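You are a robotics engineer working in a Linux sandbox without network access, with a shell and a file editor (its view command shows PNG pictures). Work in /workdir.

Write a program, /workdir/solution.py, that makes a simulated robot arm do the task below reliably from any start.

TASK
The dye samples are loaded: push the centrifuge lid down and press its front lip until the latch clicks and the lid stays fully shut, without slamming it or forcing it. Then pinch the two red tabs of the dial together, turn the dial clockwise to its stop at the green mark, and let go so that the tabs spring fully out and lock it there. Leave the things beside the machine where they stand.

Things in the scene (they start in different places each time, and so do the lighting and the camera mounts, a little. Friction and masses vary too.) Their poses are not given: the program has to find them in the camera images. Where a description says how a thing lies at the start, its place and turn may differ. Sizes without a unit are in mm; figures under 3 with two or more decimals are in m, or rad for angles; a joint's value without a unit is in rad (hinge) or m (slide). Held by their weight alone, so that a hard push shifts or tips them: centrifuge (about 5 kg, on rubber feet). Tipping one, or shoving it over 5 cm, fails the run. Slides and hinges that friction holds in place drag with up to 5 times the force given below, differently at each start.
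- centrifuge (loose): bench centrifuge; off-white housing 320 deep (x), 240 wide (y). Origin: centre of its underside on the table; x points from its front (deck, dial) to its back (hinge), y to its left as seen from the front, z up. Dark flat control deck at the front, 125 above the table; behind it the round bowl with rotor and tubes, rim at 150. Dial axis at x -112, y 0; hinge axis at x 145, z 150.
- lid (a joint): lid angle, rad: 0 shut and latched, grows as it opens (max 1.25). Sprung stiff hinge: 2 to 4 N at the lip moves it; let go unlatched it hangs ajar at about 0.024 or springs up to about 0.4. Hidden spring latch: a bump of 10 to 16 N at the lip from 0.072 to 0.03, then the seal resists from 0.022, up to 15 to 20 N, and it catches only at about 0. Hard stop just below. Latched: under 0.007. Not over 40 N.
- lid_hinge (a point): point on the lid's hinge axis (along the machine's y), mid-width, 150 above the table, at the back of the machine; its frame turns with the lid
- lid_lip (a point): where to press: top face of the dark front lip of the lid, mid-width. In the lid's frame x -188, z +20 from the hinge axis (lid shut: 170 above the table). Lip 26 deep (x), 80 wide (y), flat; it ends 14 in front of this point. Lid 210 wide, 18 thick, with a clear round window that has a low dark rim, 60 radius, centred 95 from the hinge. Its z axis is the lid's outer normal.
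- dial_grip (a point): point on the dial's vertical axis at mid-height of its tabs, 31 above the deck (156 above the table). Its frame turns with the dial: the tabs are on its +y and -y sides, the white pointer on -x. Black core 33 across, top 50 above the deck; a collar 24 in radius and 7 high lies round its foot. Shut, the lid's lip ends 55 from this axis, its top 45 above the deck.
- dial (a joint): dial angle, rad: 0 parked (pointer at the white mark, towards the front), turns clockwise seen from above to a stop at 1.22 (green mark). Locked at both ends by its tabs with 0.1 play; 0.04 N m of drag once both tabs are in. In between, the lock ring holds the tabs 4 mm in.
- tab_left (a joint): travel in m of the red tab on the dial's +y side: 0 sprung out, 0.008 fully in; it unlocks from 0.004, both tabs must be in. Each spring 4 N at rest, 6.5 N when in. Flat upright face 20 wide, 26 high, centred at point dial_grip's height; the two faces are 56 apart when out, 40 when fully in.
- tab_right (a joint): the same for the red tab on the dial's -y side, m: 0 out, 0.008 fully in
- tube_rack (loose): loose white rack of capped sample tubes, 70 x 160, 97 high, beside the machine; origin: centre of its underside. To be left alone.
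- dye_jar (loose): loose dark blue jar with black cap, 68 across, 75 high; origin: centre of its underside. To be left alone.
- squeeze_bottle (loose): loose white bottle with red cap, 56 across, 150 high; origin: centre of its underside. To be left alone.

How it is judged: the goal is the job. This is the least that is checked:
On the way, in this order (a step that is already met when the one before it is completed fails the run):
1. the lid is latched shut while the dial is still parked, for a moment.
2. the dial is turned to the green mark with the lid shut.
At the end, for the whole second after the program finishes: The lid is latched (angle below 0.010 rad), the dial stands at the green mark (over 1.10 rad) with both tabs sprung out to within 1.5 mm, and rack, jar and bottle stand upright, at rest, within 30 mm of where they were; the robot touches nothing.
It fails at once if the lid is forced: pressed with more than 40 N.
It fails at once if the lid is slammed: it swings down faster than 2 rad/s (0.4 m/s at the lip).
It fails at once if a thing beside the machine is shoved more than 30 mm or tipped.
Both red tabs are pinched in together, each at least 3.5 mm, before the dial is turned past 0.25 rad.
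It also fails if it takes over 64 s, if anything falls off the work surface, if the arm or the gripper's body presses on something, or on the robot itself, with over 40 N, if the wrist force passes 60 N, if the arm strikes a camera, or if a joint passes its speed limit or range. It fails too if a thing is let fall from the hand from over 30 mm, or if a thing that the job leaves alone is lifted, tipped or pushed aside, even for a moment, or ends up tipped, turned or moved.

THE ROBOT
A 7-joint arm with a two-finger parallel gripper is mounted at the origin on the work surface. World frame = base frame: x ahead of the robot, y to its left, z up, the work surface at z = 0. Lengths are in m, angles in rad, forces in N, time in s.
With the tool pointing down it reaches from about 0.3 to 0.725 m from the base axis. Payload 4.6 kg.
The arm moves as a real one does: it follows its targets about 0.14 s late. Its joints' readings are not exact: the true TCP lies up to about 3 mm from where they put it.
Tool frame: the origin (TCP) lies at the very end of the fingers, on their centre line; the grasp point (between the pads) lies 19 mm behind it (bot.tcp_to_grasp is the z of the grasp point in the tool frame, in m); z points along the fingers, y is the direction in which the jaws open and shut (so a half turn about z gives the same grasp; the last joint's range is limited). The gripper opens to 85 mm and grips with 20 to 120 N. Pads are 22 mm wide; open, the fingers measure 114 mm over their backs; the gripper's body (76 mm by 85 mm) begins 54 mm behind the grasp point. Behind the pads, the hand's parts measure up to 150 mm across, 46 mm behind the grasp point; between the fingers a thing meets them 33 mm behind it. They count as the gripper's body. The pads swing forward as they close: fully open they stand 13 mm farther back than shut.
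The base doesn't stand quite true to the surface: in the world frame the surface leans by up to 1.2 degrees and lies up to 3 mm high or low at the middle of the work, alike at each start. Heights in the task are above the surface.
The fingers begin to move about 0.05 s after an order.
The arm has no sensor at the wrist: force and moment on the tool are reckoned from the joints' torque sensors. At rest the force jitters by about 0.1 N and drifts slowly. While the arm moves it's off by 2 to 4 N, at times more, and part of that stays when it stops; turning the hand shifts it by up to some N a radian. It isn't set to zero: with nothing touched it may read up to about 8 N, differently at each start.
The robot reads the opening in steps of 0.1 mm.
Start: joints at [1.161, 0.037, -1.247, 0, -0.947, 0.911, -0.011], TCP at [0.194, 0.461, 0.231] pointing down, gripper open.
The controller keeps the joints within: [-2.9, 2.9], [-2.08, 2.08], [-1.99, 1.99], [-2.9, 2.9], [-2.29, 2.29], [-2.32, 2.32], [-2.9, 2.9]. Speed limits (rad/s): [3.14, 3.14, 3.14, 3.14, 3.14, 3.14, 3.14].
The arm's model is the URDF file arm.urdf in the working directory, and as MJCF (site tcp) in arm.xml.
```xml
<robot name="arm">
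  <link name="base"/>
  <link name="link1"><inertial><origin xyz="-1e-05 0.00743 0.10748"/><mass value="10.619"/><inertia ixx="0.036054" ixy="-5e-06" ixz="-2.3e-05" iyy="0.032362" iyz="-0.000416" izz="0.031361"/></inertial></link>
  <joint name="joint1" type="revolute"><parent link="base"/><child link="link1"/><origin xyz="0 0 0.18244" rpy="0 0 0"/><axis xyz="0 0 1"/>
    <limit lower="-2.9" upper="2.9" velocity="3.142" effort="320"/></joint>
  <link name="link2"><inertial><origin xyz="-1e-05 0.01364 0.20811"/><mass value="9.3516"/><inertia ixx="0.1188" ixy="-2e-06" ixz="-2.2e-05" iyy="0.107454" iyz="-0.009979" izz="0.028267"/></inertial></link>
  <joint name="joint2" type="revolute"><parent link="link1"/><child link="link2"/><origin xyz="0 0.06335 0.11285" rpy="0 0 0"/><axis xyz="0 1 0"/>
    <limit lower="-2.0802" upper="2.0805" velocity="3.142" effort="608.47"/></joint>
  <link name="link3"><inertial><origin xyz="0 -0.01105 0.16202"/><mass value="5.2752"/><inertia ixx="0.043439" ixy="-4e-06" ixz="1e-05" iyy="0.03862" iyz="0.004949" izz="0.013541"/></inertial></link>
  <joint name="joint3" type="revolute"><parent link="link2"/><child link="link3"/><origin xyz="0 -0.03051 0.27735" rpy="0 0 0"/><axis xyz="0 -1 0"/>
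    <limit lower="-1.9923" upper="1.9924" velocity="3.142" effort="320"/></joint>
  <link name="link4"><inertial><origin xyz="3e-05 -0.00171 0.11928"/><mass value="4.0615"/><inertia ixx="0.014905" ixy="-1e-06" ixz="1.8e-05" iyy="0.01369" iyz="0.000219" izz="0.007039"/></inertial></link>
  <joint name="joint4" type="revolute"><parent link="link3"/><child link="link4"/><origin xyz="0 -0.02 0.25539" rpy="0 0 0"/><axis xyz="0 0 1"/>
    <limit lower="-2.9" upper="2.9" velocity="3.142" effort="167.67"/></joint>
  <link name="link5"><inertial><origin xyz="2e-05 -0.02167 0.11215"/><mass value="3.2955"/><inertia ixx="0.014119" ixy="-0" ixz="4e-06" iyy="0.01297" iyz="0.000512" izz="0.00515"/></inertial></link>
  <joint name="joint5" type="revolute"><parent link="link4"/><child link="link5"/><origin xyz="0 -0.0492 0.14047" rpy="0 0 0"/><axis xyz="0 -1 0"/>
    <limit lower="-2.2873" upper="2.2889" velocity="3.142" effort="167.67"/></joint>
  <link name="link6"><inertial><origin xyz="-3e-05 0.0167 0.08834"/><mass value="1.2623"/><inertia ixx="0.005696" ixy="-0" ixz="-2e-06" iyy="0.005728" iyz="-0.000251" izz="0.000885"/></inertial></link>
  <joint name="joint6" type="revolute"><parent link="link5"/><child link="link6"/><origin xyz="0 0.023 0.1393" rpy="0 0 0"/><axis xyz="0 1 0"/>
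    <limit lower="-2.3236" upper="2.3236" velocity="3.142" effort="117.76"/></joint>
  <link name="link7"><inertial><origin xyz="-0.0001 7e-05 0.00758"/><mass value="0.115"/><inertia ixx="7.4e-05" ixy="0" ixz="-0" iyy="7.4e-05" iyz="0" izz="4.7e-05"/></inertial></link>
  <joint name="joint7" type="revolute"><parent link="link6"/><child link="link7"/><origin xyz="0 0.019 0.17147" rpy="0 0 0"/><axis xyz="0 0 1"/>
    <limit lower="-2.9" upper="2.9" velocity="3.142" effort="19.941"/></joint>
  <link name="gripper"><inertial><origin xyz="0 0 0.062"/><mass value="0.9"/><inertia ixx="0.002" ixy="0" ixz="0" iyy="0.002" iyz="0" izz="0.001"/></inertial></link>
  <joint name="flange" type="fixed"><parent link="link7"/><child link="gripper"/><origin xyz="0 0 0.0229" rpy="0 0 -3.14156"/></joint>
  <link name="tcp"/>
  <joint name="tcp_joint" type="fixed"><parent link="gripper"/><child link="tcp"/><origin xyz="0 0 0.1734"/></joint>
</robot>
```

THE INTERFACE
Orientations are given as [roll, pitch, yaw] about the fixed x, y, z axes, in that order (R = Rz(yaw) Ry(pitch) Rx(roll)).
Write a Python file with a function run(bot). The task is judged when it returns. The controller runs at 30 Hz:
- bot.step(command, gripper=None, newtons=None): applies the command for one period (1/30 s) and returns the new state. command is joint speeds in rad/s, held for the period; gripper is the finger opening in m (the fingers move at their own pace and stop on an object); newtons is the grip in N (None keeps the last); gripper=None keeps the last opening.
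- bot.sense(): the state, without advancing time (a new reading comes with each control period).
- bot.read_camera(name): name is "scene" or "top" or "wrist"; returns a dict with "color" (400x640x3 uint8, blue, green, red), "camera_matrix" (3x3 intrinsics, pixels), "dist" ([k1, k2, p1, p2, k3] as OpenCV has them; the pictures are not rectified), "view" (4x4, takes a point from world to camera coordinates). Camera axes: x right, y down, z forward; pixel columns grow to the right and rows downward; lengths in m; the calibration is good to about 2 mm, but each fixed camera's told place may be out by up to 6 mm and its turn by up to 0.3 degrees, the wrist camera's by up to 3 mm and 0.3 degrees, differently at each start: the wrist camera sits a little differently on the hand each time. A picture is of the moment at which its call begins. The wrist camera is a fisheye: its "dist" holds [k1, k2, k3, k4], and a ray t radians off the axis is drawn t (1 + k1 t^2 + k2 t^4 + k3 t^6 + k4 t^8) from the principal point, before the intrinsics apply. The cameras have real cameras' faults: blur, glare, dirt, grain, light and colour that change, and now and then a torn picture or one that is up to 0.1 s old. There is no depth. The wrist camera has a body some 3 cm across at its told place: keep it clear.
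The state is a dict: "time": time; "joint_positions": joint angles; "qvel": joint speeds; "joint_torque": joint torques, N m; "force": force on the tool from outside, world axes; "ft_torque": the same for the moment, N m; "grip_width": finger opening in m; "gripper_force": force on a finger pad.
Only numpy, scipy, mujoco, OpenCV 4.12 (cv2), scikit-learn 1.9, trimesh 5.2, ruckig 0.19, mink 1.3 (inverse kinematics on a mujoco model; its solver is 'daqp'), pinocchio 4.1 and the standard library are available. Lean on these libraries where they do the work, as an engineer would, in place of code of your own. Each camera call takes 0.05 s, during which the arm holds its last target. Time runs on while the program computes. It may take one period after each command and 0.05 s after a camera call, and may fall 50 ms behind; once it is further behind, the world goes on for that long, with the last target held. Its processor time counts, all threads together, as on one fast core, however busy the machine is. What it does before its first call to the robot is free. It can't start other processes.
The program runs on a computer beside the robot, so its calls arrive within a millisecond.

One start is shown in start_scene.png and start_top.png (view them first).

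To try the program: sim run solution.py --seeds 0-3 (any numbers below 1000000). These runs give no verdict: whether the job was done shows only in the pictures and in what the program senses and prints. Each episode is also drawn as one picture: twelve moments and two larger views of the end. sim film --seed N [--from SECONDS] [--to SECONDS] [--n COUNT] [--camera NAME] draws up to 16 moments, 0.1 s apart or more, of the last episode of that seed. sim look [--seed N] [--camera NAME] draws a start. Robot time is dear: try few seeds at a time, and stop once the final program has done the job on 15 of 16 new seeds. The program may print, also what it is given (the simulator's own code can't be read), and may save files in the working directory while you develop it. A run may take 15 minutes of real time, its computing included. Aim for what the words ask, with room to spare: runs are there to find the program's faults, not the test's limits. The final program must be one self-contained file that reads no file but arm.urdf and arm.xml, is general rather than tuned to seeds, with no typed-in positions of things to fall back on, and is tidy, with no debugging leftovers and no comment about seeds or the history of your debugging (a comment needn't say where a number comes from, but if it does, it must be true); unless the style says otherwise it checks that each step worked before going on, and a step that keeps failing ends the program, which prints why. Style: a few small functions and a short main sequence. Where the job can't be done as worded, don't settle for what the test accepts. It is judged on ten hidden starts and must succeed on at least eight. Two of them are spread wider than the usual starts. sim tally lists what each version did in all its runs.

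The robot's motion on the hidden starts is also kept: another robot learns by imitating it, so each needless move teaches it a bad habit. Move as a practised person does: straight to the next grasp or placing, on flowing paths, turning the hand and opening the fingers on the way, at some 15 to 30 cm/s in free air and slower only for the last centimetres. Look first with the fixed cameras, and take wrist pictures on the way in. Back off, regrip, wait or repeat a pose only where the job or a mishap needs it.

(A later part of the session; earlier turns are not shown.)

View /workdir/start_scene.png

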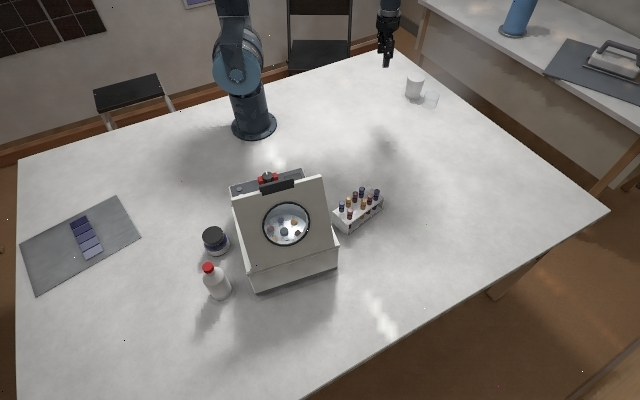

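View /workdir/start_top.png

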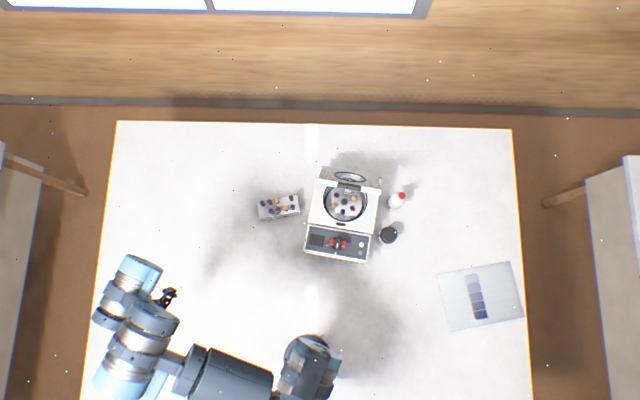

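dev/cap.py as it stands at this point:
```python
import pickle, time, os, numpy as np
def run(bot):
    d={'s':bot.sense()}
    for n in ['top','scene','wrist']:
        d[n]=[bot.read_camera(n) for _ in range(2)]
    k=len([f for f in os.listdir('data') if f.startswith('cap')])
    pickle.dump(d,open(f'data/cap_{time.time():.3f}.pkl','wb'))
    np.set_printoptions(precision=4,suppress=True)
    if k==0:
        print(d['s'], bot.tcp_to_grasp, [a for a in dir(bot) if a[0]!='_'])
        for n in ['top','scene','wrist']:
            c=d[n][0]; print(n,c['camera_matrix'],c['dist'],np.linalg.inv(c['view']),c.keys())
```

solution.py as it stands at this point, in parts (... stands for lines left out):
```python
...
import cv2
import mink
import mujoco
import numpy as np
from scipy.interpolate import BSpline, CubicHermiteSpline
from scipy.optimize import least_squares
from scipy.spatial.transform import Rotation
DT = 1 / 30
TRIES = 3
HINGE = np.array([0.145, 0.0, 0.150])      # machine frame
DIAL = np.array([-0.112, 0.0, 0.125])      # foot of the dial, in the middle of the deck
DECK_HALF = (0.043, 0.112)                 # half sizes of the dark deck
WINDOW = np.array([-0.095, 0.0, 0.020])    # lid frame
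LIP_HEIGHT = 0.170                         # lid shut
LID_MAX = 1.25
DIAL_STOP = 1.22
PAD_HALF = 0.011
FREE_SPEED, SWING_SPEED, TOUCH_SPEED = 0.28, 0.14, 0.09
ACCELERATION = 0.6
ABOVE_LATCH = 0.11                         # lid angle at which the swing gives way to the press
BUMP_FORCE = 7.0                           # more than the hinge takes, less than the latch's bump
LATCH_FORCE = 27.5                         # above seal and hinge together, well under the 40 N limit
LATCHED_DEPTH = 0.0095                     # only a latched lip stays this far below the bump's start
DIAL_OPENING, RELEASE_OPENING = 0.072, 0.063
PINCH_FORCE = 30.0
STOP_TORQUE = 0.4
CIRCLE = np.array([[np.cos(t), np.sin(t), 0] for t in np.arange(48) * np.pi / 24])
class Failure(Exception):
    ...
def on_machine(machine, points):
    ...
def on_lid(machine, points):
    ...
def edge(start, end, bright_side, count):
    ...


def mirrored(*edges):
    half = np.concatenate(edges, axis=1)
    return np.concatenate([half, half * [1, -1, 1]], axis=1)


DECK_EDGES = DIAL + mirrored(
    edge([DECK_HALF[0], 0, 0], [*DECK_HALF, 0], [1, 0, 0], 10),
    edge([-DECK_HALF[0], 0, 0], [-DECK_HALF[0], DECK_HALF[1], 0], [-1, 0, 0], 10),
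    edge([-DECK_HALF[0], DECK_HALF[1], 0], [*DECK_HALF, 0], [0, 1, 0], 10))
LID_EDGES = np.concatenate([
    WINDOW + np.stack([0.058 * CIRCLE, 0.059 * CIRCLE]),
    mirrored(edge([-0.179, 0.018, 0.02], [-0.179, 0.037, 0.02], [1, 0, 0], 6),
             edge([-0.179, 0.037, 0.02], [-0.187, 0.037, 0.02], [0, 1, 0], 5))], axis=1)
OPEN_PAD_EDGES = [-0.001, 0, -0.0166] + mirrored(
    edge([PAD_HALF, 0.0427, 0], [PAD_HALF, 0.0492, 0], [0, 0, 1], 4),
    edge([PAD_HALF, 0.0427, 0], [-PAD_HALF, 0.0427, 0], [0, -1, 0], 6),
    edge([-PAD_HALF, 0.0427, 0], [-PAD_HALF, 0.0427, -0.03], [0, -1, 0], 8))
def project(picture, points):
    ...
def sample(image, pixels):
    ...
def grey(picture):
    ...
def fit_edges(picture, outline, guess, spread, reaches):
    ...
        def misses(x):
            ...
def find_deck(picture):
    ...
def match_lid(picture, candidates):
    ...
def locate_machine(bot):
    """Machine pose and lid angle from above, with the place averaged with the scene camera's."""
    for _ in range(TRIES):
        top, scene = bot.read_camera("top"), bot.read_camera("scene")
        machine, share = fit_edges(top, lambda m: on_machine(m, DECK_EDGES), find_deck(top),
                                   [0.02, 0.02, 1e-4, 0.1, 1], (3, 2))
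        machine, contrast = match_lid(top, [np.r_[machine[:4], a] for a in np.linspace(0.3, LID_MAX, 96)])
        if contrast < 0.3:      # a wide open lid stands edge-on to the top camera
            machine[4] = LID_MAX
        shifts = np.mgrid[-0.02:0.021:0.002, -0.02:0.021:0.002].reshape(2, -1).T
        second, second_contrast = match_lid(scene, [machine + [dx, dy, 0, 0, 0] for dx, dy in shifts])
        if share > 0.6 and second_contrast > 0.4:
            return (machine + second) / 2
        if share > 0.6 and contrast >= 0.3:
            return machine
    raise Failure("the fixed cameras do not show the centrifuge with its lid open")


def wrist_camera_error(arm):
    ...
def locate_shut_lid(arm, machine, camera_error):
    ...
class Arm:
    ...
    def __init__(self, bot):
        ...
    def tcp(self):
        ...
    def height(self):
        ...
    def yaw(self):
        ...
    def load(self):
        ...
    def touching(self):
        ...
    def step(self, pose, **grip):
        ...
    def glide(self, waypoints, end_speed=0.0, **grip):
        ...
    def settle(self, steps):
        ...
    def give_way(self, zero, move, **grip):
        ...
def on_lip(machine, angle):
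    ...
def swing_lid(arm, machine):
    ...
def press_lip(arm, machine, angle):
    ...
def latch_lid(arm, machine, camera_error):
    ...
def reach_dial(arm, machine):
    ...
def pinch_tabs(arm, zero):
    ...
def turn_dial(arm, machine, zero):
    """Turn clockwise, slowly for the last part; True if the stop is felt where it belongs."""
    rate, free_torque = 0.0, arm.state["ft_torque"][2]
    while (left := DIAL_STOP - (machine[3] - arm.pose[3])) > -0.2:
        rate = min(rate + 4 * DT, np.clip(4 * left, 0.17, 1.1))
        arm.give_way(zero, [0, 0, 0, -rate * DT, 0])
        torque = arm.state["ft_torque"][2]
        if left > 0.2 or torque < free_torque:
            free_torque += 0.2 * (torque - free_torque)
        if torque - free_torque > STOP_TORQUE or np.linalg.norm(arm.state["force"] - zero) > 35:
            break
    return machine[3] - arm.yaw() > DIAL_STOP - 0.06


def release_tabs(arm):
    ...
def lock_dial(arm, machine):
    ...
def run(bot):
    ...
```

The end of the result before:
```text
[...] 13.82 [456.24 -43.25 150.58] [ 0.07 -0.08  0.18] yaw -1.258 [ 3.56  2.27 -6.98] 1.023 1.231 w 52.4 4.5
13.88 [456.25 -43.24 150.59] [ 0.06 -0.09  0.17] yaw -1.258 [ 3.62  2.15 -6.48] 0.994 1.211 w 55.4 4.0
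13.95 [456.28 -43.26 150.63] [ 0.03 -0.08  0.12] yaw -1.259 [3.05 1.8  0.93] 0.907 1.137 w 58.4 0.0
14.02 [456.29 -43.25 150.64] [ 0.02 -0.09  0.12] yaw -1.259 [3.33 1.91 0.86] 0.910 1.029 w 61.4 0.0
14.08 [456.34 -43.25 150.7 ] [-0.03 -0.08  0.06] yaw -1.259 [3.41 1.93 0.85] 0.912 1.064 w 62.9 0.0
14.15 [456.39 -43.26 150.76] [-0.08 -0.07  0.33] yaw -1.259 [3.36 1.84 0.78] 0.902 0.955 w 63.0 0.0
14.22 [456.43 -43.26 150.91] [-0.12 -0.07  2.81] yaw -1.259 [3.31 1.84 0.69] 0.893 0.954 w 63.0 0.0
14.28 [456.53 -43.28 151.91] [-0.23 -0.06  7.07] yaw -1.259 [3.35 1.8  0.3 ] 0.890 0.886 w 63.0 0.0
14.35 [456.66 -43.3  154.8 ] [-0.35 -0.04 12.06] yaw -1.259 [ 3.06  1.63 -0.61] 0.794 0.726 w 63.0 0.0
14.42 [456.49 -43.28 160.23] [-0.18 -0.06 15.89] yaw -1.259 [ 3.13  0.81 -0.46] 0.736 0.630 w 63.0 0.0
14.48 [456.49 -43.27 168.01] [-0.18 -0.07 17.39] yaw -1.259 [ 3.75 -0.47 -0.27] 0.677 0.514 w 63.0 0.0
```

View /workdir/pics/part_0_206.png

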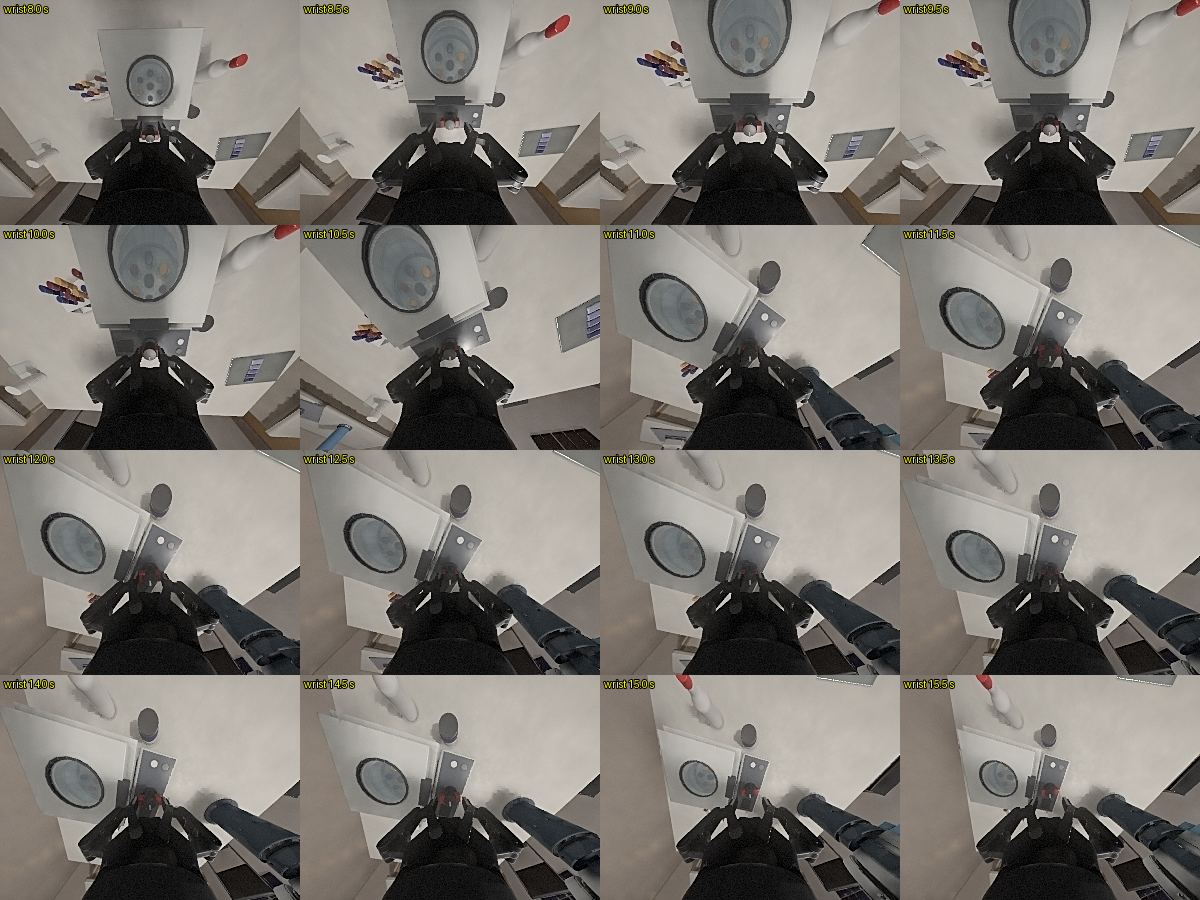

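```bash
cd /workdir; python - <<'E'
s=open('solution.py').read()
a='''        if left > 0.2 or torque < free_torque:
'''
assert a in s
open('solution.py','w').write(s.replace(a,'''        if left > 0.02 or torque < free_torque:      # the reading drifts as the hand turns
'''))
E
sim run solution.py --seeds 206 | grep -v drawn; sim run solution.py --seeds 300-315 | grep -v drawn | tr -d '\n' | sed 's/seed /\n/g; s/peaks ([^)]*)//g'; echo; sim tally solution.py
python -c "
import cv2,numpy as np,glob
I=[cv2.imread(glob.glob(f'pics/film_*_{s}.png')[0]) for s in range(300,316)]
T=[cv2.putText(cv2.resize(i[790:990,130:400],None,fx=1.75,fy=1.75,interpolation=cv2.INTER_CUBIC),str(300+k),(5,25),0,.8,(0,255,255),2) for k,i in enumerate(I)]
cv2.imwrite('pics/ends.png',np.vstack([np.hstack(T[i:i+4]) for i in range(0,16,4)]))
T=[np.hstack([cv2.resize(x[45:195,70:240],None,fx=1.4,fy=1.4) for x in (i[:225,:300],i[450:675,900:])]) for i in I]
cv2.imwrite('pics/ba.png',np.vstack([np.hstack(T[i:i+4]) for i in range(0,16,4)]))"; grep -n "print\|DEV" solution.py
```

View /workdir/pics/ends.png

View /workdir/pics/ba.png

```text
seed 206: ran (14.6 s, 0.13 s of it while the program computed)
  peaks (forces smoothed over 0.04 s; joint_speed as a share of its limit): {'wrist_N': 30.07, 'joint_speed': 0.35}
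  printed:
    The lid is latched and the dial is locked at the green mark.
1 run

300: ran (14.47 s, 0.14 s of it while the program computed)  : {'wrist_N': 30.61, 'joint_speed': 0.35}  printed:    The lid is latched and the dial is locked at the green mark.
301: ran (14.78 s, 0.18 s of it while the program computed)  : {'wrist_N': 30.67, 'joint_speed': 0.35}  printed:    The lid is latched and the dial is locked at the green mark.
302: ran (14.61 s, 0.14 s of it while the program computed)  : {'wrist_N': 30.73, 'joint_speed': 0.35}  printed:    The lid is latched and the dial is locked at the green mark.
303: ran (14.61 s, 0.17 s of it while the program computed)  : {'wrist_N': 30.81, 'joint_speed': 0.35}  printed:    The lid is latched and the dial is locked at the green mark.
304: ran (14.15 s, 0.12 s of it while the program computed)  : {'wrist_N': 30.2, 'joint_speed': 0.35}  printed:    The lid is latched and the dial is locked at the green mark.
305: ran (14.55 s, 0.12 s of it while the program computed)  : {'wrist_N': 30.27, 'joint_speed': 0.35}  printed:    The lid is latched and the dial is locked at the green mark.
306: ran (1.85 s, 0.25 s of it while the program computed)  : {'wrist_N': 0.04, 'joint_speed': 0.0}  printed:    Stopped: the fixed cameras do not show the centrifuge with its lid open.
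307: ran (14.12 s, 0.26 s of it while the program computed)  : {'wrist_N': 30.7, 'joint_speed': 0.35}  printed:    The lid is latched and the dial is locked at the green mark.
308: ran (14.77 s, 0.13 s of it while the program computed)  : {'wrist_N': 30.24, 'joint_speed': 0.35}  printed:    The lid is latched and the dial is locked at the green mark.
309: ran (14.27 s, 0.17 s of it while the program computed)  : {'wrist_N': 30.4, 'joint_speed': 0.35}  printed:    The lid is latched and the dial is locked at the green mark.
310: ran (14.13 s, 0.17 s of it while the program computed)  : {'wrist_N': 30.32, 'joint_speed': 0.35}  printed:    The lid is latched and the dial is locked at the green mark.
311: ran (14.81 s, 0.14 s of it while the program computed)  : {'wrist_N': 30.27, 'joint_speed': 0.35}  printed:    The lid is latched and the dial is locked at the green mark.
312: ran (14.36 s, 0.12 s of it while the program computed)  : {'wrist_N': 30.27, 'joint_speed': 0.35}  printed:    The lid is latched and the dial is locked at the green mark.
313: ran (14.57 s, 0.13 s of it while the program computed)  : {'wrist_N': 30.12, 'joint_speed': 0.35}  printed:    The lid is latched and the dial is locked at the green mark.
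314: ran (14.37 s, 0.13 s of it while the program computed)  : {'wrist_N': 30.77, 'joint_speed': 0.35}  printed:    The lid is latched and the dial is locked at the green mark.
315: ran (14.69 s, 0.12 s of it while the program computed)  : {'wrist_N': 30.36, 'joint_speed': 0.35}  printed:    The lid is latched and the dial is locked at the green mark.16 run
version 1, dev/cap.py: 12 runs, on seeds 0-11; peak wrist force 0 N, highest fall 0 mm, largest shift of a thing to be left alone 0 mm
version 2, dev/survey.py: 2 runs, on seeds 0-1; peak wrist force 34 N, highest fall 0 mm, largest shift of a thing to be left alone 0 mm
version 3, dev/try.py: 3 runs, on seeds 0-2; peak wrist force 29 N, highest fall 0 mm, largest shift of a thing to be left alone 0 mm
version 4, dev/try.py: 9 runs, on seeds 3-11; peak wrist force 31 N, highest fall 0 mm, largest shift of a thing to be left alone 0 mm
version 5, dev/try.py: 3 runs, on seeds 12-14; peak wrist force 31 N, highest fall 0 mm, largest shift of a thing to be left alone 0 mm
version 6, solution.py: 16 runs, on seeds 200-215; peak wrist force 31 N, highest fall 0 mm, largest shift of a thing to be left alone 0 mm
version 7, dev/try.py: 1 runs, on seeds 206; peak wrist force 30 N, highest fall 0 mm, largest shift of a thing to be left alone 0 mm
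version 8, solution.py as it stands: 17 runs, on seeds 206,300-315; peak wrist force 31 N, highest fall 0 mm, largest shift of a thing to be left alone 0 mm
176:    print("The fingers are not clear in the wrist camera; using its told place.")
391:        print("The lid is latched and the dial is locked at the green mark.")
393:        print(f"Stopped: {failure}.")
Traceback (most recent call last):
  File "<string>", line 3, in <module>
    I=[cv2.imread(glob.glob(f'pics/film_*_{s}.png')[0]) for s in range(300,316)]
                  ~~~~~~~~~~~~~~~~~~~~~~~~~~~~~~~~~^^^
IndexError: list index out of range
```

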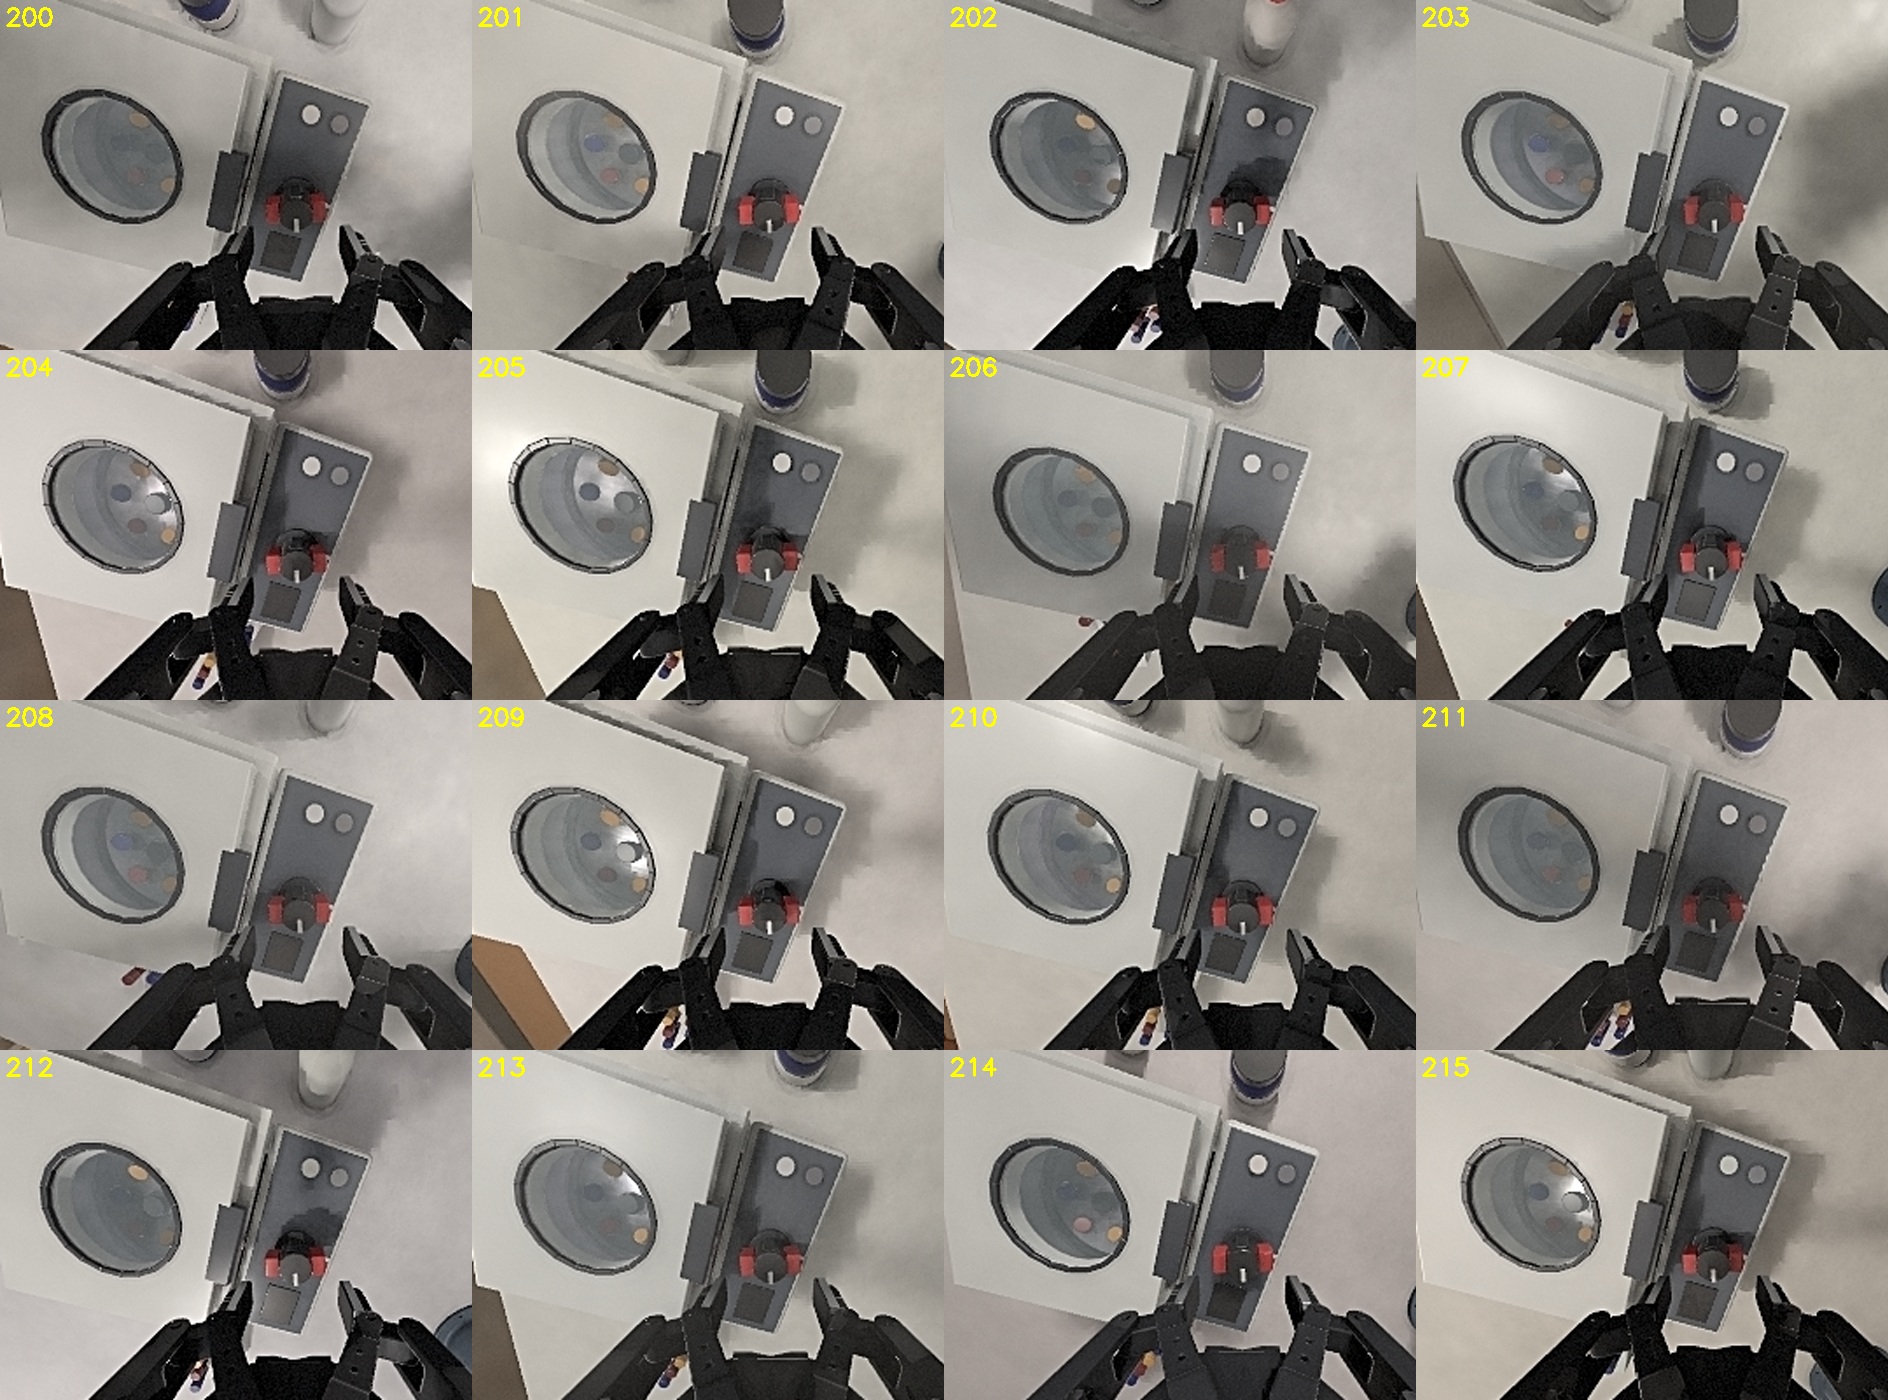

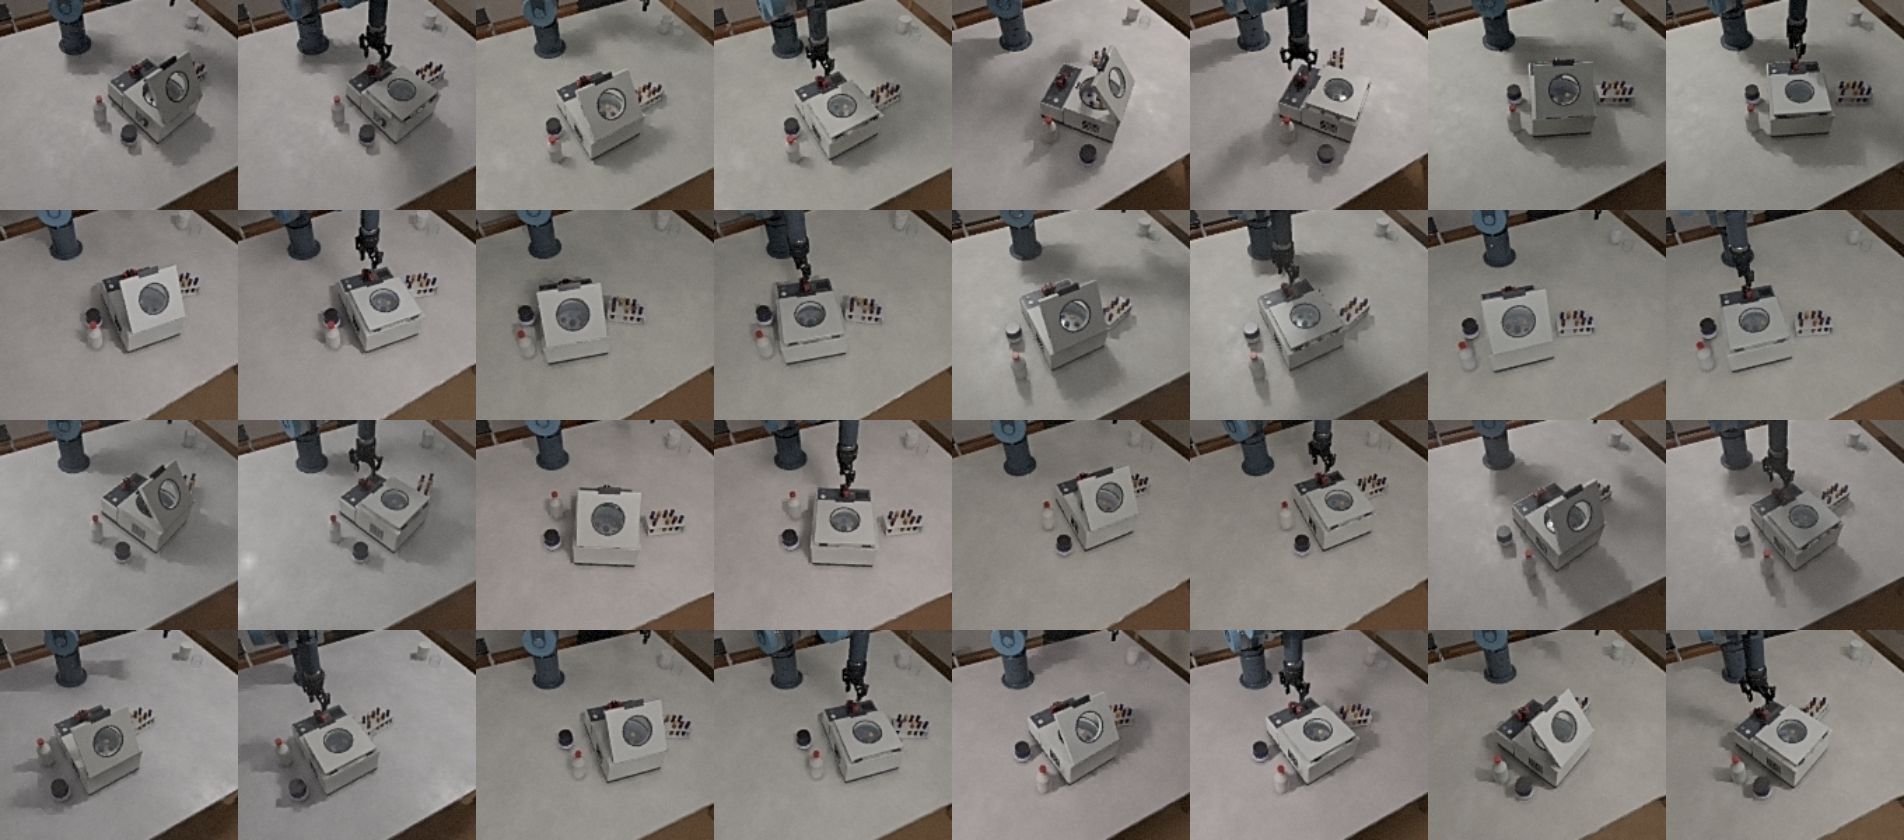

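```bash
cd /workdir; ls pics | grep _3[01]; sim run dev/cap.py --seeds 306 | head -1; sim run dev/cap.py --seeds 307 | head -1; cat > dev/f.py <<'E'
import sys;sys.path[:0]=['.','dev']
import solution as S,pickle,glob,cv2,numpy as np
np.set_printoptions(precision=3,suppress=True)
ims=[]
for f in sorted(glob.glob('data/cap*'))[-2:]:
    d=pickle.load(open(f,'rb'))
    for c in d['top']:
        r=S.find_deck(c);m,sh=S.fit_edges(c,lambda m:S.on_machine(m,S.DECK_EDGES),r,[.02,.02,1e-4,.1,1],(3,2))
        print(r,m,sh,S.match_lid(c,[np.r_[m[:4],a] for a in np.linspace(.3,1.25,96)]))
    im=cv2.resize(c['color'],None,fx=4,fy=4,interpolation=cv2.INTER_CUBIC)
    for p in S.project(c,S.on_machine(m,S.DECK_EDGES[0])): cv2.circle(im,tuple(int(v) for v in (p+.5)*4),1,(0,255,0),-1)
    ims.append(im[400:1250,900:1800])
cv2.imwrite('pics/w.png',np.hstack(ims))
E
python dev/f.py
```

View /workdir/pics/w.png

```text
film_63_300.png
film_63_301.png
film_63_302.png
film_63_303.png
film_63_304.png
film_63_305.png
film_63_307.png
film_63_308.png
film_63_309.png
film_63_310.png
film_63_311.png
film_63_312.png
film_63_313.png
film_63_314.png
film_63_315.png
seed 306: ran (1.6 s)
seed 307: ran (1.6 s)
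[ 0.501 -0.133  0.     0.45   0.   ] [ 0.504 -0.127  0.     0.448  0.   ] 0.35 (array([ 0.504, -0.127,  0.   ,  0.448,  0.85 ]), np.float32(0.68640774))
[ 0.501 -0.133  0.     0.45   0.   ] [ 0.504 -0.127  0.     0.449  0.   ] 0.38333333333333336 (array([ 0.504, -0.127,  0.   ,  0.449,  0.85 ]), np.float32(0.6875899))
[0.518 0.162 0.    0.85  0.   ] [ 0.518  0.162 -0.     0.854  0.   ] 1.0 (array([ 0.518,  0.162, -0.   ,  0.854,  0.99 ]), np.float32(0.53132397))
[0.518 0.162 0.    0.85  0.   ] [ 0.518  0.162 -0.     0.854  0.   ] 1.0 (array([ 0.518,  0.162, -0.   ,  0.854,  0.99 ]), np.float32(0.53125125))
```

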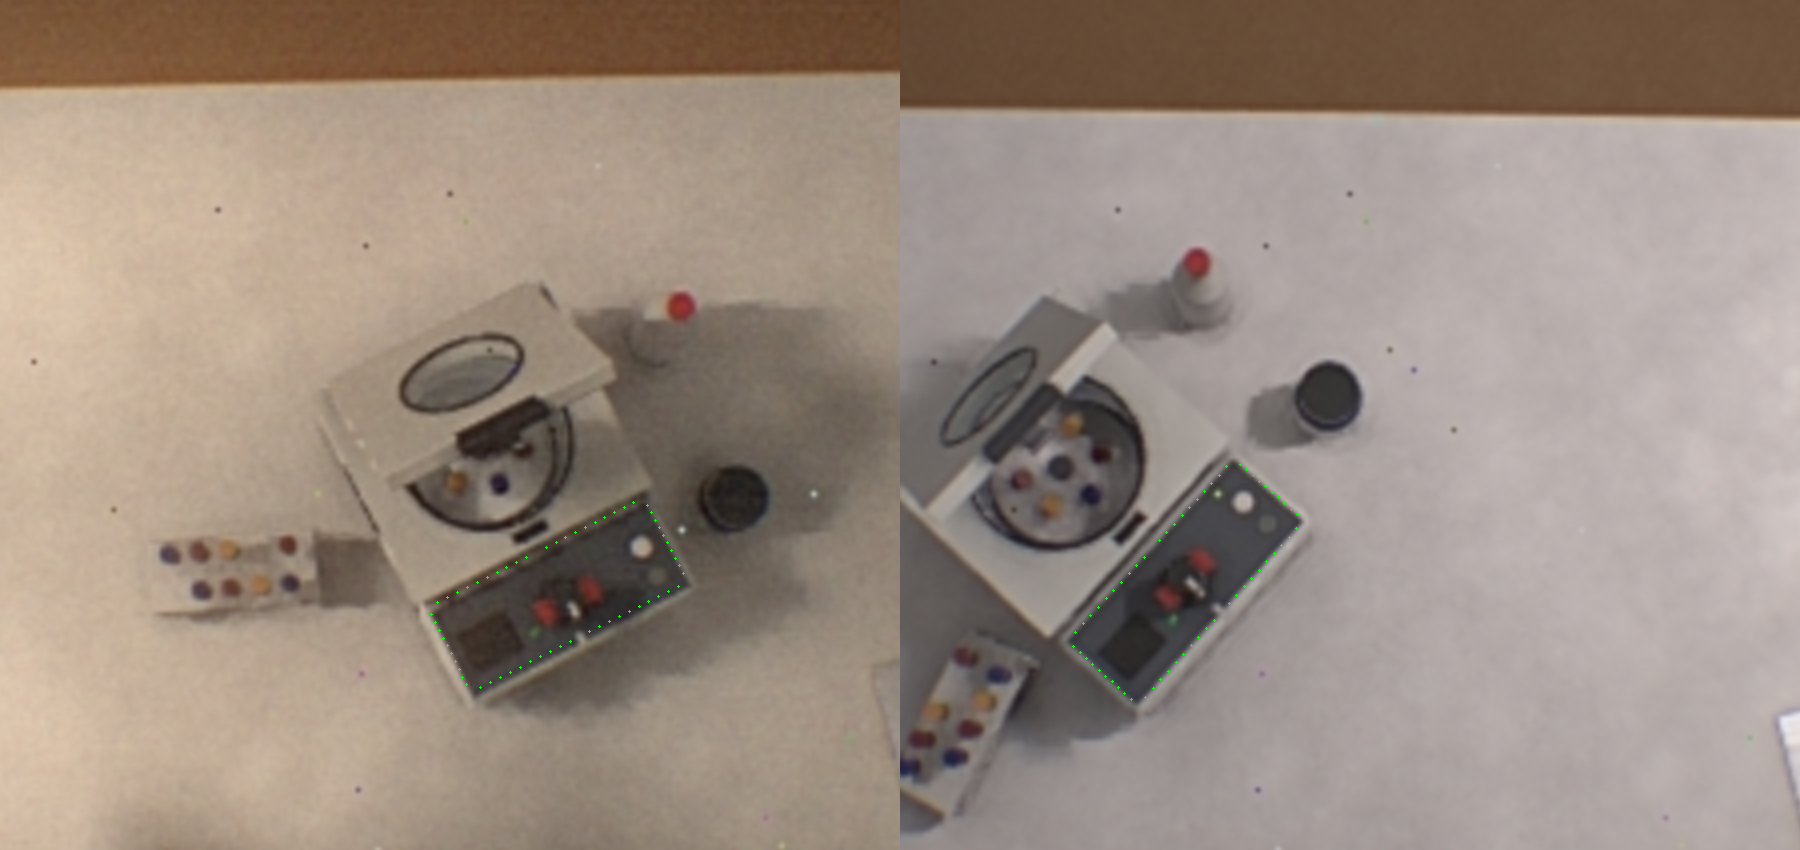

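```bash
cd /workdir; cp solution.py dev/prev.py; python - <<'E'
s=open('solution.py').read()
a='''DECK_EDGES = DIAL + mirrored(
    edge([DECK_HALF[0], 0, 0], [*DECK_HALF, 0], [1, 0, 0], 10),
    edge([-DECK_HALF[0], 0, 0], [-DECK_HALF[0], DECK_HALF[1], 0], [-1, 0, 0], 10),
'''
assert a in s
s=s.replace(a,'''DECK_EDGES = DIAL + mirrored(              # front and sides: the back edge merges with the step behind it
    edge([-DECK_HALF[0], 0, 0], [-DECK_HALF[0], DECK_HALF[1], 0], [-1, 0, 0], 16),
''')
a='''        if share > 0.6 and second_contrast > 0.4:
            return (machine + second) / 2
        if share > 0.6 and contrast >= 0.3:
            return machine
'''
assert a in s
s=s.replace(a,'''        deck_seen, lid_seen, confirmed = share > 0.6, contrast >= 0.3, second_contrast > 0.4
        if sum([deck_seen, lid_seen, confirmed]) >= 2:
            return (machine + second) / 2 if confirmed else machine
''')
open('solution.py','w').write(s)
E
cat > dev/f.py <<'E'
import sys;sys.path[:0]=['.','dev']
import solution as S,prev,pickle,glob,numpy as np
np.set_printoptions(precision=1,suppress=True,linewidth=200)
class B:
    def __init__(s,d): s.d=d
    def sense(s): return s.d['s']
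    def read_camera(s,n): return dict(s.d[n][0])
def q(c):
    m,sh=S.fit_edges(c,lambda m:S.on_machine(m,S.DECK_EDGES),S.find_deck(c),[.02,.02,1e-4,.1,1],(3,2))
    return f"share {sh:.2f} lid {S.match_lid(c,[np.r_[m[:4],a] for a in np.linspace(.3,1.25,96)])[1]:.2f}"
for f in sorted(glob.glob('data/cap*')):
    d=pickle.load(open(f,'rb'));print(q(d['top'][0]),q(d['top'][1]),(S.locate_machine(B(d))-prev.locate_machine(B(d)))*1e3)
print('error against wrist fit (mm, mrad): new, old')
for f in sorted(glob.glob('data/log*'))[2:]:
    St,P=pickle.load(open(f,'rb'));b=B({'s':P[0]['state'],'top':P[:1],'scene':P[1:2],'wrist':P[2:3]});a=S.Arm(b);m=S.locate_machine(b);o=prev.locate_machine(b);e=S.wrist_camera_error(a)
    b.d['wrist']=P[-1:];a.state=P[-1]['state'];w=S.locate_shut_lid(a,m,e);print(q(P[0]),(m-w)[[0,1,3]]*1e3,(o-w)[[0,1,3]]*1e3)
E
python dev/f.py
```

```text
share 1.00 lid 0.67 share 1.00 lid 0.68 [-0.8 -0.2 -0.  -3.5 10. ]
share 1.00 lid 0.65 share 1.00 lid 0.65 [ 0.2 -0.3  0.  -3.1  0. ]
share 1.00 lid 0.54 share 1.00 lid 0.54 [-0.2 -0.5 -0.  -4.3  0. ]
share 1.00 lid 0.58 share 1.00 lid 0.58 [-0.2  0.  -0.  -0.3  0. ]
share 1.00 lid 0.61 share 1.00 lid 0.61 [-0.1 -0.1 -0.  -0.8  0. ]
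share 1.00 lid 0.41 share 1.00 lid 0.40 [0.1 0.3 0.  0.4 0. ]
share 1.00 lid 0.66 share 1.00 lid 0.67 [ 0.  -0.4 -0.   5.5  0. ]
share 1.00 lid 0.64 share 1.00 lid 0.63 [-0.1 -0.  -0.   0.4  0. ]
share 1.00 lid 0.56 share 1.00 lid 0.56 [-0.1  0.6  0.   2.6  0. ]
share 1.00 lid 0.56 share 1.00 lid 0.56 [-1.2  0.1 -0.  14.  10. ]
share 1.00 lid 0.44 share 1.00 lid 0.42 [0.4 0.1 0.  5.1 0. ]
share 1.00 lid 0.54 share 1.00 lid 0.54 [-0.  -0.6 -0.   2.5  0. ]
Traceback (most recent call last):
  File "/workdir/dev/f.py", line 12, in <module>
    d=pickle.load(open(f,'rb'));print(q(d['top'][0]),q(d['top'][1]),(S.locate_machine(B(d))-prev.locate_machine(B(d)))*1e3)
                                                                                            ~~~~~~~~~~~~~~~~~~~^^^^^^
  File "/workdir/dev/prev.py", line 165, in locate_machine
    raise Failure("the fixed cameras do not show the centrifuge with its lid open")
prev.Failure: the fixed cameras do not show the centrifuge with its lid open
```

```bash
cd /workdir; sed -i 's/,(S.locate_machine(B(d))-prev.locate_machine(B(d)))\*1e3)/,S.locate_machine(B(d))*1e3)/' dev/f.py; python dev/f.py | tail -n +13
```

```text
share 1.00 lid 0.75 share 1.00 lid 0.76 [ 497.1 -132.2   -0.   450.   890. ]
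share 1.00 lid 0.53 share 1.00 lid 0.53 [514.6 159.3  -0.  853.8 990. ]
error against wrist fit (mm, mrad): new, old
share 1.00 lid 0.58 [-0.7  4.6 -5.5] [-0.5  4.6 -5.2]
share 1.00 lid 0.54 [-0.6  1.5 -6.3] [-0.4  1.9 -2.1]
share 1.00 lid 0.65 [3.9 2.7 1.5] [3.7 3.  4.6]
share 1.00 lid 0.41 [ -5.   -0.4 -10.8] [ -5.1  -0.7 -11.2]
share 1.00 lid 0.64 [ 0.4 -1.1  2.7] [ 0.6 -1.   2.3]
share 1.00 lid 0.61 [ 0.2 -0.7 -4.9] [ 0.3 -0.6 -4.2]
share 1.00 lid 0.67 [ 1.3 -3.  -1. ] [ 2.1 -2.8  2.5]
share 1.00 lid 0.66 [-1.2 -0.5 -3.7] [-1.2 -0.  -9.2]
share 1.00 lid 0.56 [ 5.4 -3.  -6. ] [  6.6  -3.1 -19.9]
share 1.00 lid 0.56 [1.5 4.9 0.5] [ 1.6  4.3 -2.1]
share 1.00 lid 0.54 [ 1.3  1.6 -6.1] [ 1.3  2.2 -8.5]
share 1.00 lid 0.44 [-4.7 -2.5  1.3] [-5.1 -2.7 -3.8]
share 1.00 lid 0.67 [ 3.5  0.8 -1.2] [3.  1.  1.6]
share 1.00 lid 0.53 [ 7.1 -0.9 -4. ] [ 6.5 -1.2 -4.7]
share 1.00 lid 0.61 [-1.3  5.2  3. ] [ -0.5   6.4 -16. ]
share 1.00 lid 0.54 [-0.5  0.6 -1.8] [-1.   0.4 -3. ]
```

```bash
cd /workdir; (sim run solution.py --seeds 306; sim run solution.py --seeds 400-415) | grep -v drawn | tr -d '\n' | sed 's/seed /\n/g; s/peaks ([^)]*)//g'; echo; sim tally solution.py | tail -1
rm pics/ends.png pics/ba.png; python -c "
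import cv2,numpy as np,glob
I=[cv2.imread(glob.glob(f'pics/film_*_{s}.png')[0]) for s in range(400,416)]
T=[cv2.putText(cv2.resize(i[790:990,130:400],None,fx=1.75,fy=1.75,interpolation=cv2.INTER_CUBIC),str(400+k),(5,25),0,.8,(0,255,255),2) for k,i in enumerate(I)]
cv2.imwrite('pics/ends.png',np.vstack([np.hstack(T[i:i+4]) for i in range(0,16,4)]))"; awk 'length>120' solution.py
```

View /workdir/pics/ends.png

```text

306: ran (14.39 s, 0.16 s of it while the program computed)  : {'wrist_N': 30.79, 'joint_speed': 0.35}  printed:    The lid is latched and the dial is locked at the green mark.1 run
400: ran (14.45 s, 0.18 s of it while the program computed)  : {'wrist_N': 30.36, 'joint_speed': 0.35}  printed:    The lid is latched and the dial is locked at the green mark.
401: ran (14.29 s, 0.19 s of it while the program computed)  : {'wrist_N': 30.11, 'joint_speed': 0.35}  printed:    The lid is latched and the dial is locked at the green mark.
402: ran (14.16 s, 0.16 s of it while the program computed)  : {'wrist_N': 30.36, 'joint_speed': 0.35}  printed:    The lid is latched and the dial is locked at the green mark.
403: ran (14.31 s, 0.07 s of it while the program computed)  : {'wrist_N': 30.54, 'joint_speed': 0.35}  printed:    The lid is latched and the dial is locked at the green mark.
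404: ran (14.22 s, 0.12 s of it while the program computed)  : {'wrist_N': 31.4, 'joint_speed': 0.35}  printed:    The lid is latched and the dial is locked at the green mark.
405: ran (14.28 s, 0.35 s of it while the program computed)  : {'wrist_N': 30.39, 'joint_speed': 0.35}  printed:    The lid is latched and the dial is locked at the green mark.
406: ran (14.52 s, 0.16 s of it while the program computed)  : {'wrist_N': 30.18, 'joint_speed': 0.35}  printed:    The lid is latched and the dial is locked at the green mark.
407: ran (14.18 s, 0.15 s of it while the program computed)  : {'wrist_N': 30.19, 'joint_speed': 0.35}  printed:    The lid is latched and the dial is locked at the green mark.
408: ran (14.57 s, 0.1 s of it while the program computed)  : {'wrist_N': 31.49, 'joint_speed': 0.35}  printed:    The lid is latched and the dial is locked at the green mark.
409: ran (14.17 s, 0.1 s of it while the program computed)  : {'wrist_N': 30.31, 'joint_speed': 0.35}  printed:    The lid is latched and the dial is locked at the green mark.
410: ran (13.86 s, 0.06 s of it while the program computed)  : {'wrist_N': 30.57, 'joint_speed': 0.35}  printed:    The lid is latched and the dial is locked at the green mark.
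411: ran (14.33 s, 0.3 s of it while the program computed)  : {'wrist_N': 30.67, 'joint_speed': 0.35}  printed:    The lid is latched and the dial is locked at the green mark.
412: ran (14.59 s, 0.12 s of it while the program computed)  : {'wrist_N': 30.15, 'joint_speed': 0.35}  printed:    The lid is latched and the dial is locked at the green mark.
413: ran (14.67 s, 0.17 s of it while the program computed)  : {'wrist_N': 30.66, 'joint_speed': 0.35}  printed:    The lid is latched and the dial is locked at the green mark.
414: ran (14.34 s, 0.21 s of it while the program computed)  : {'wrist_N': 30.36, 'joint_speed': 0.35}  printed:    The lid is latched and the dial is locked at the green mark.
415: ran (14.69 s, 0.16 s of it while the program computed)  : {'wrist_N': 30.3, 'joint_speed': 0.35}  printed:    The lid is latched and the dial is locked at the green mark.16 run
version 9, solution.py as it stands: 17 runs, on seeds 306,400-415; peak wrist force 32 N, highest fall 0 mm, largest shift of a thing to be left alone 0 mm
```

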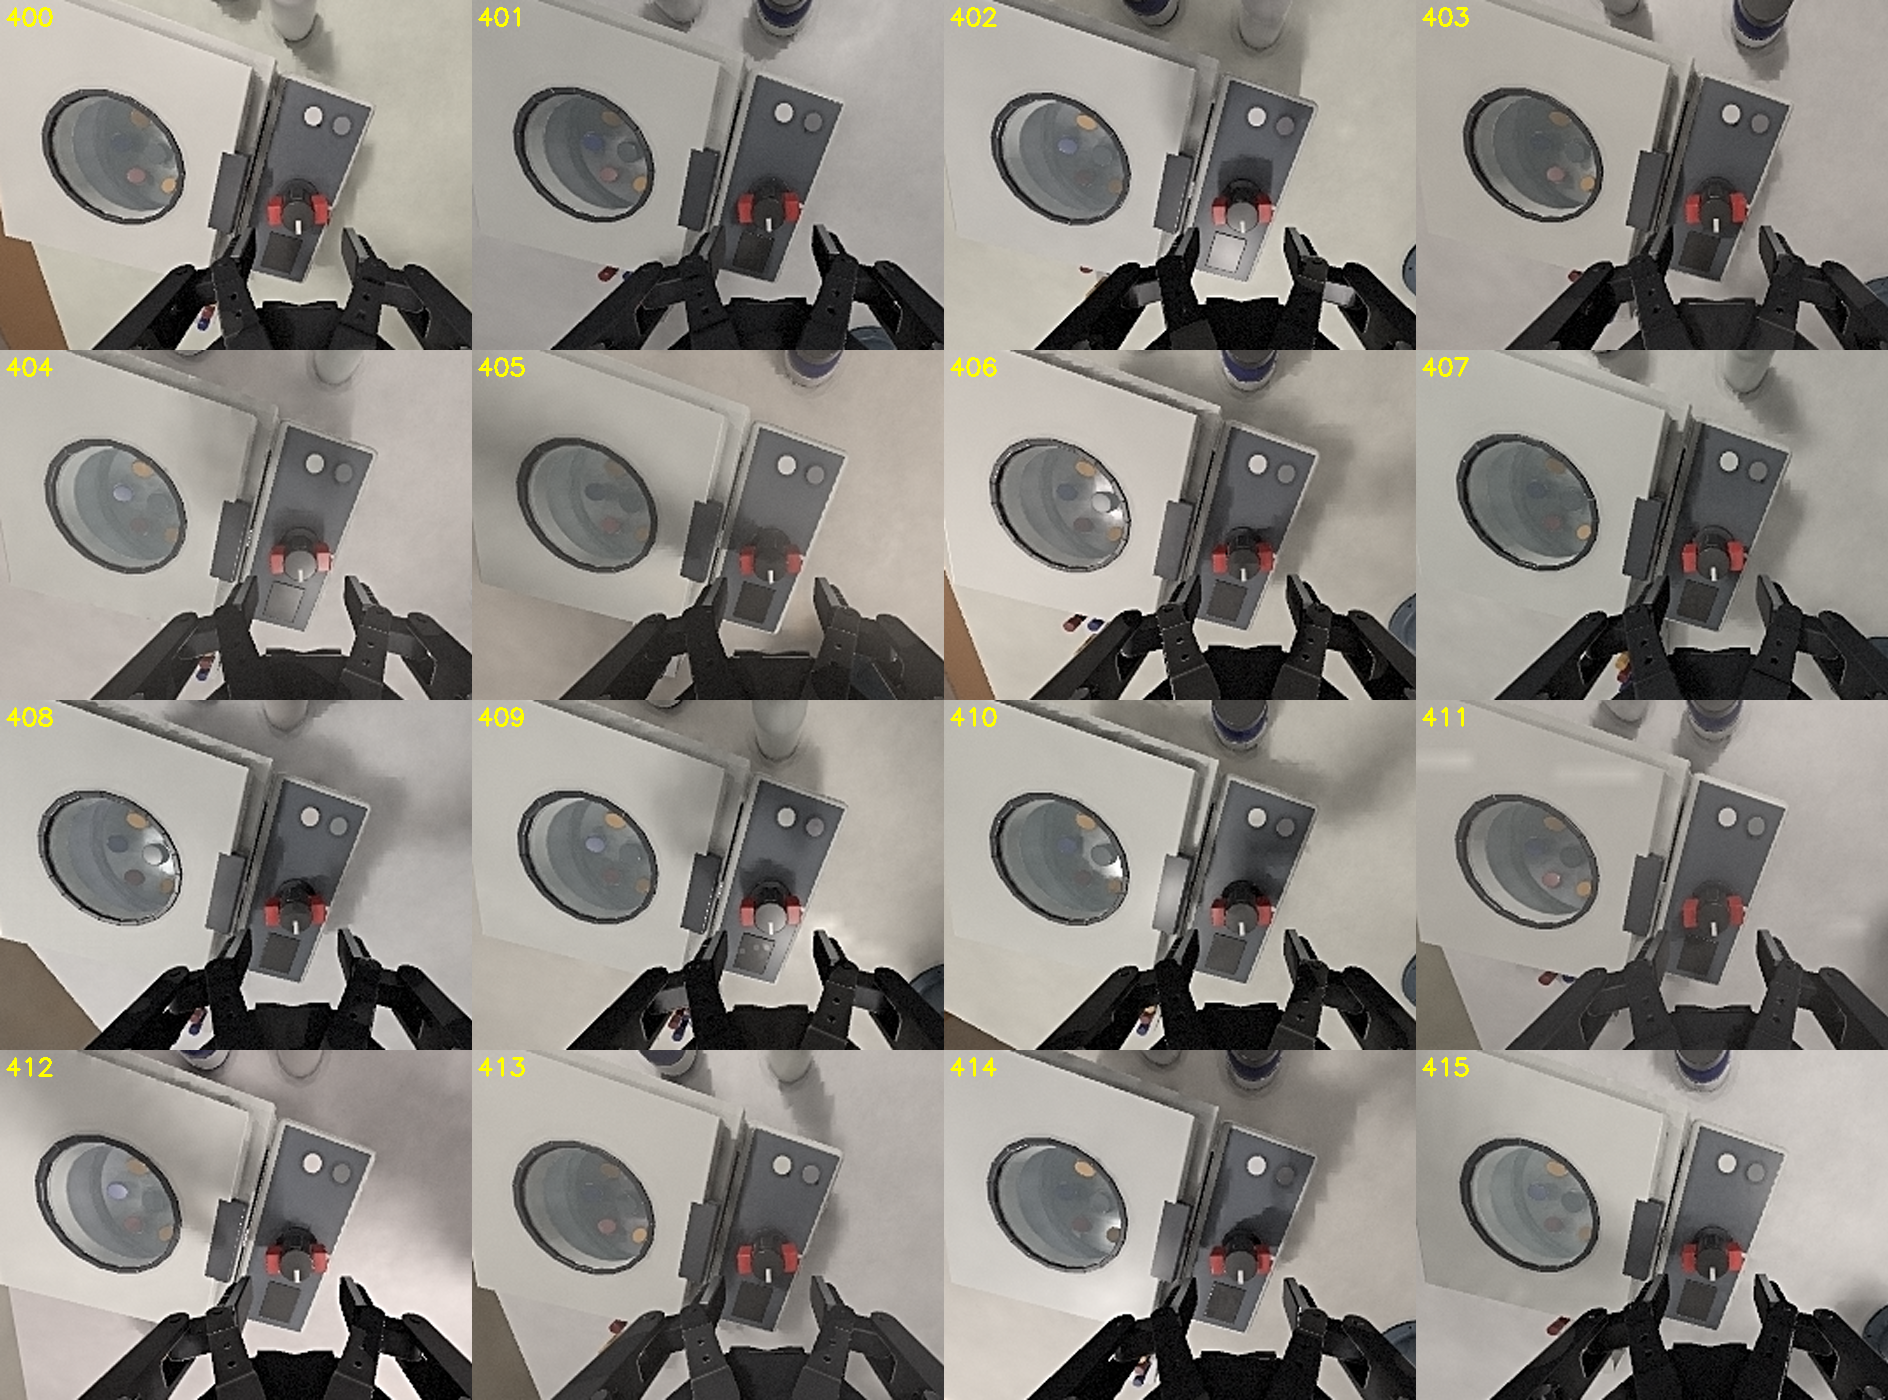

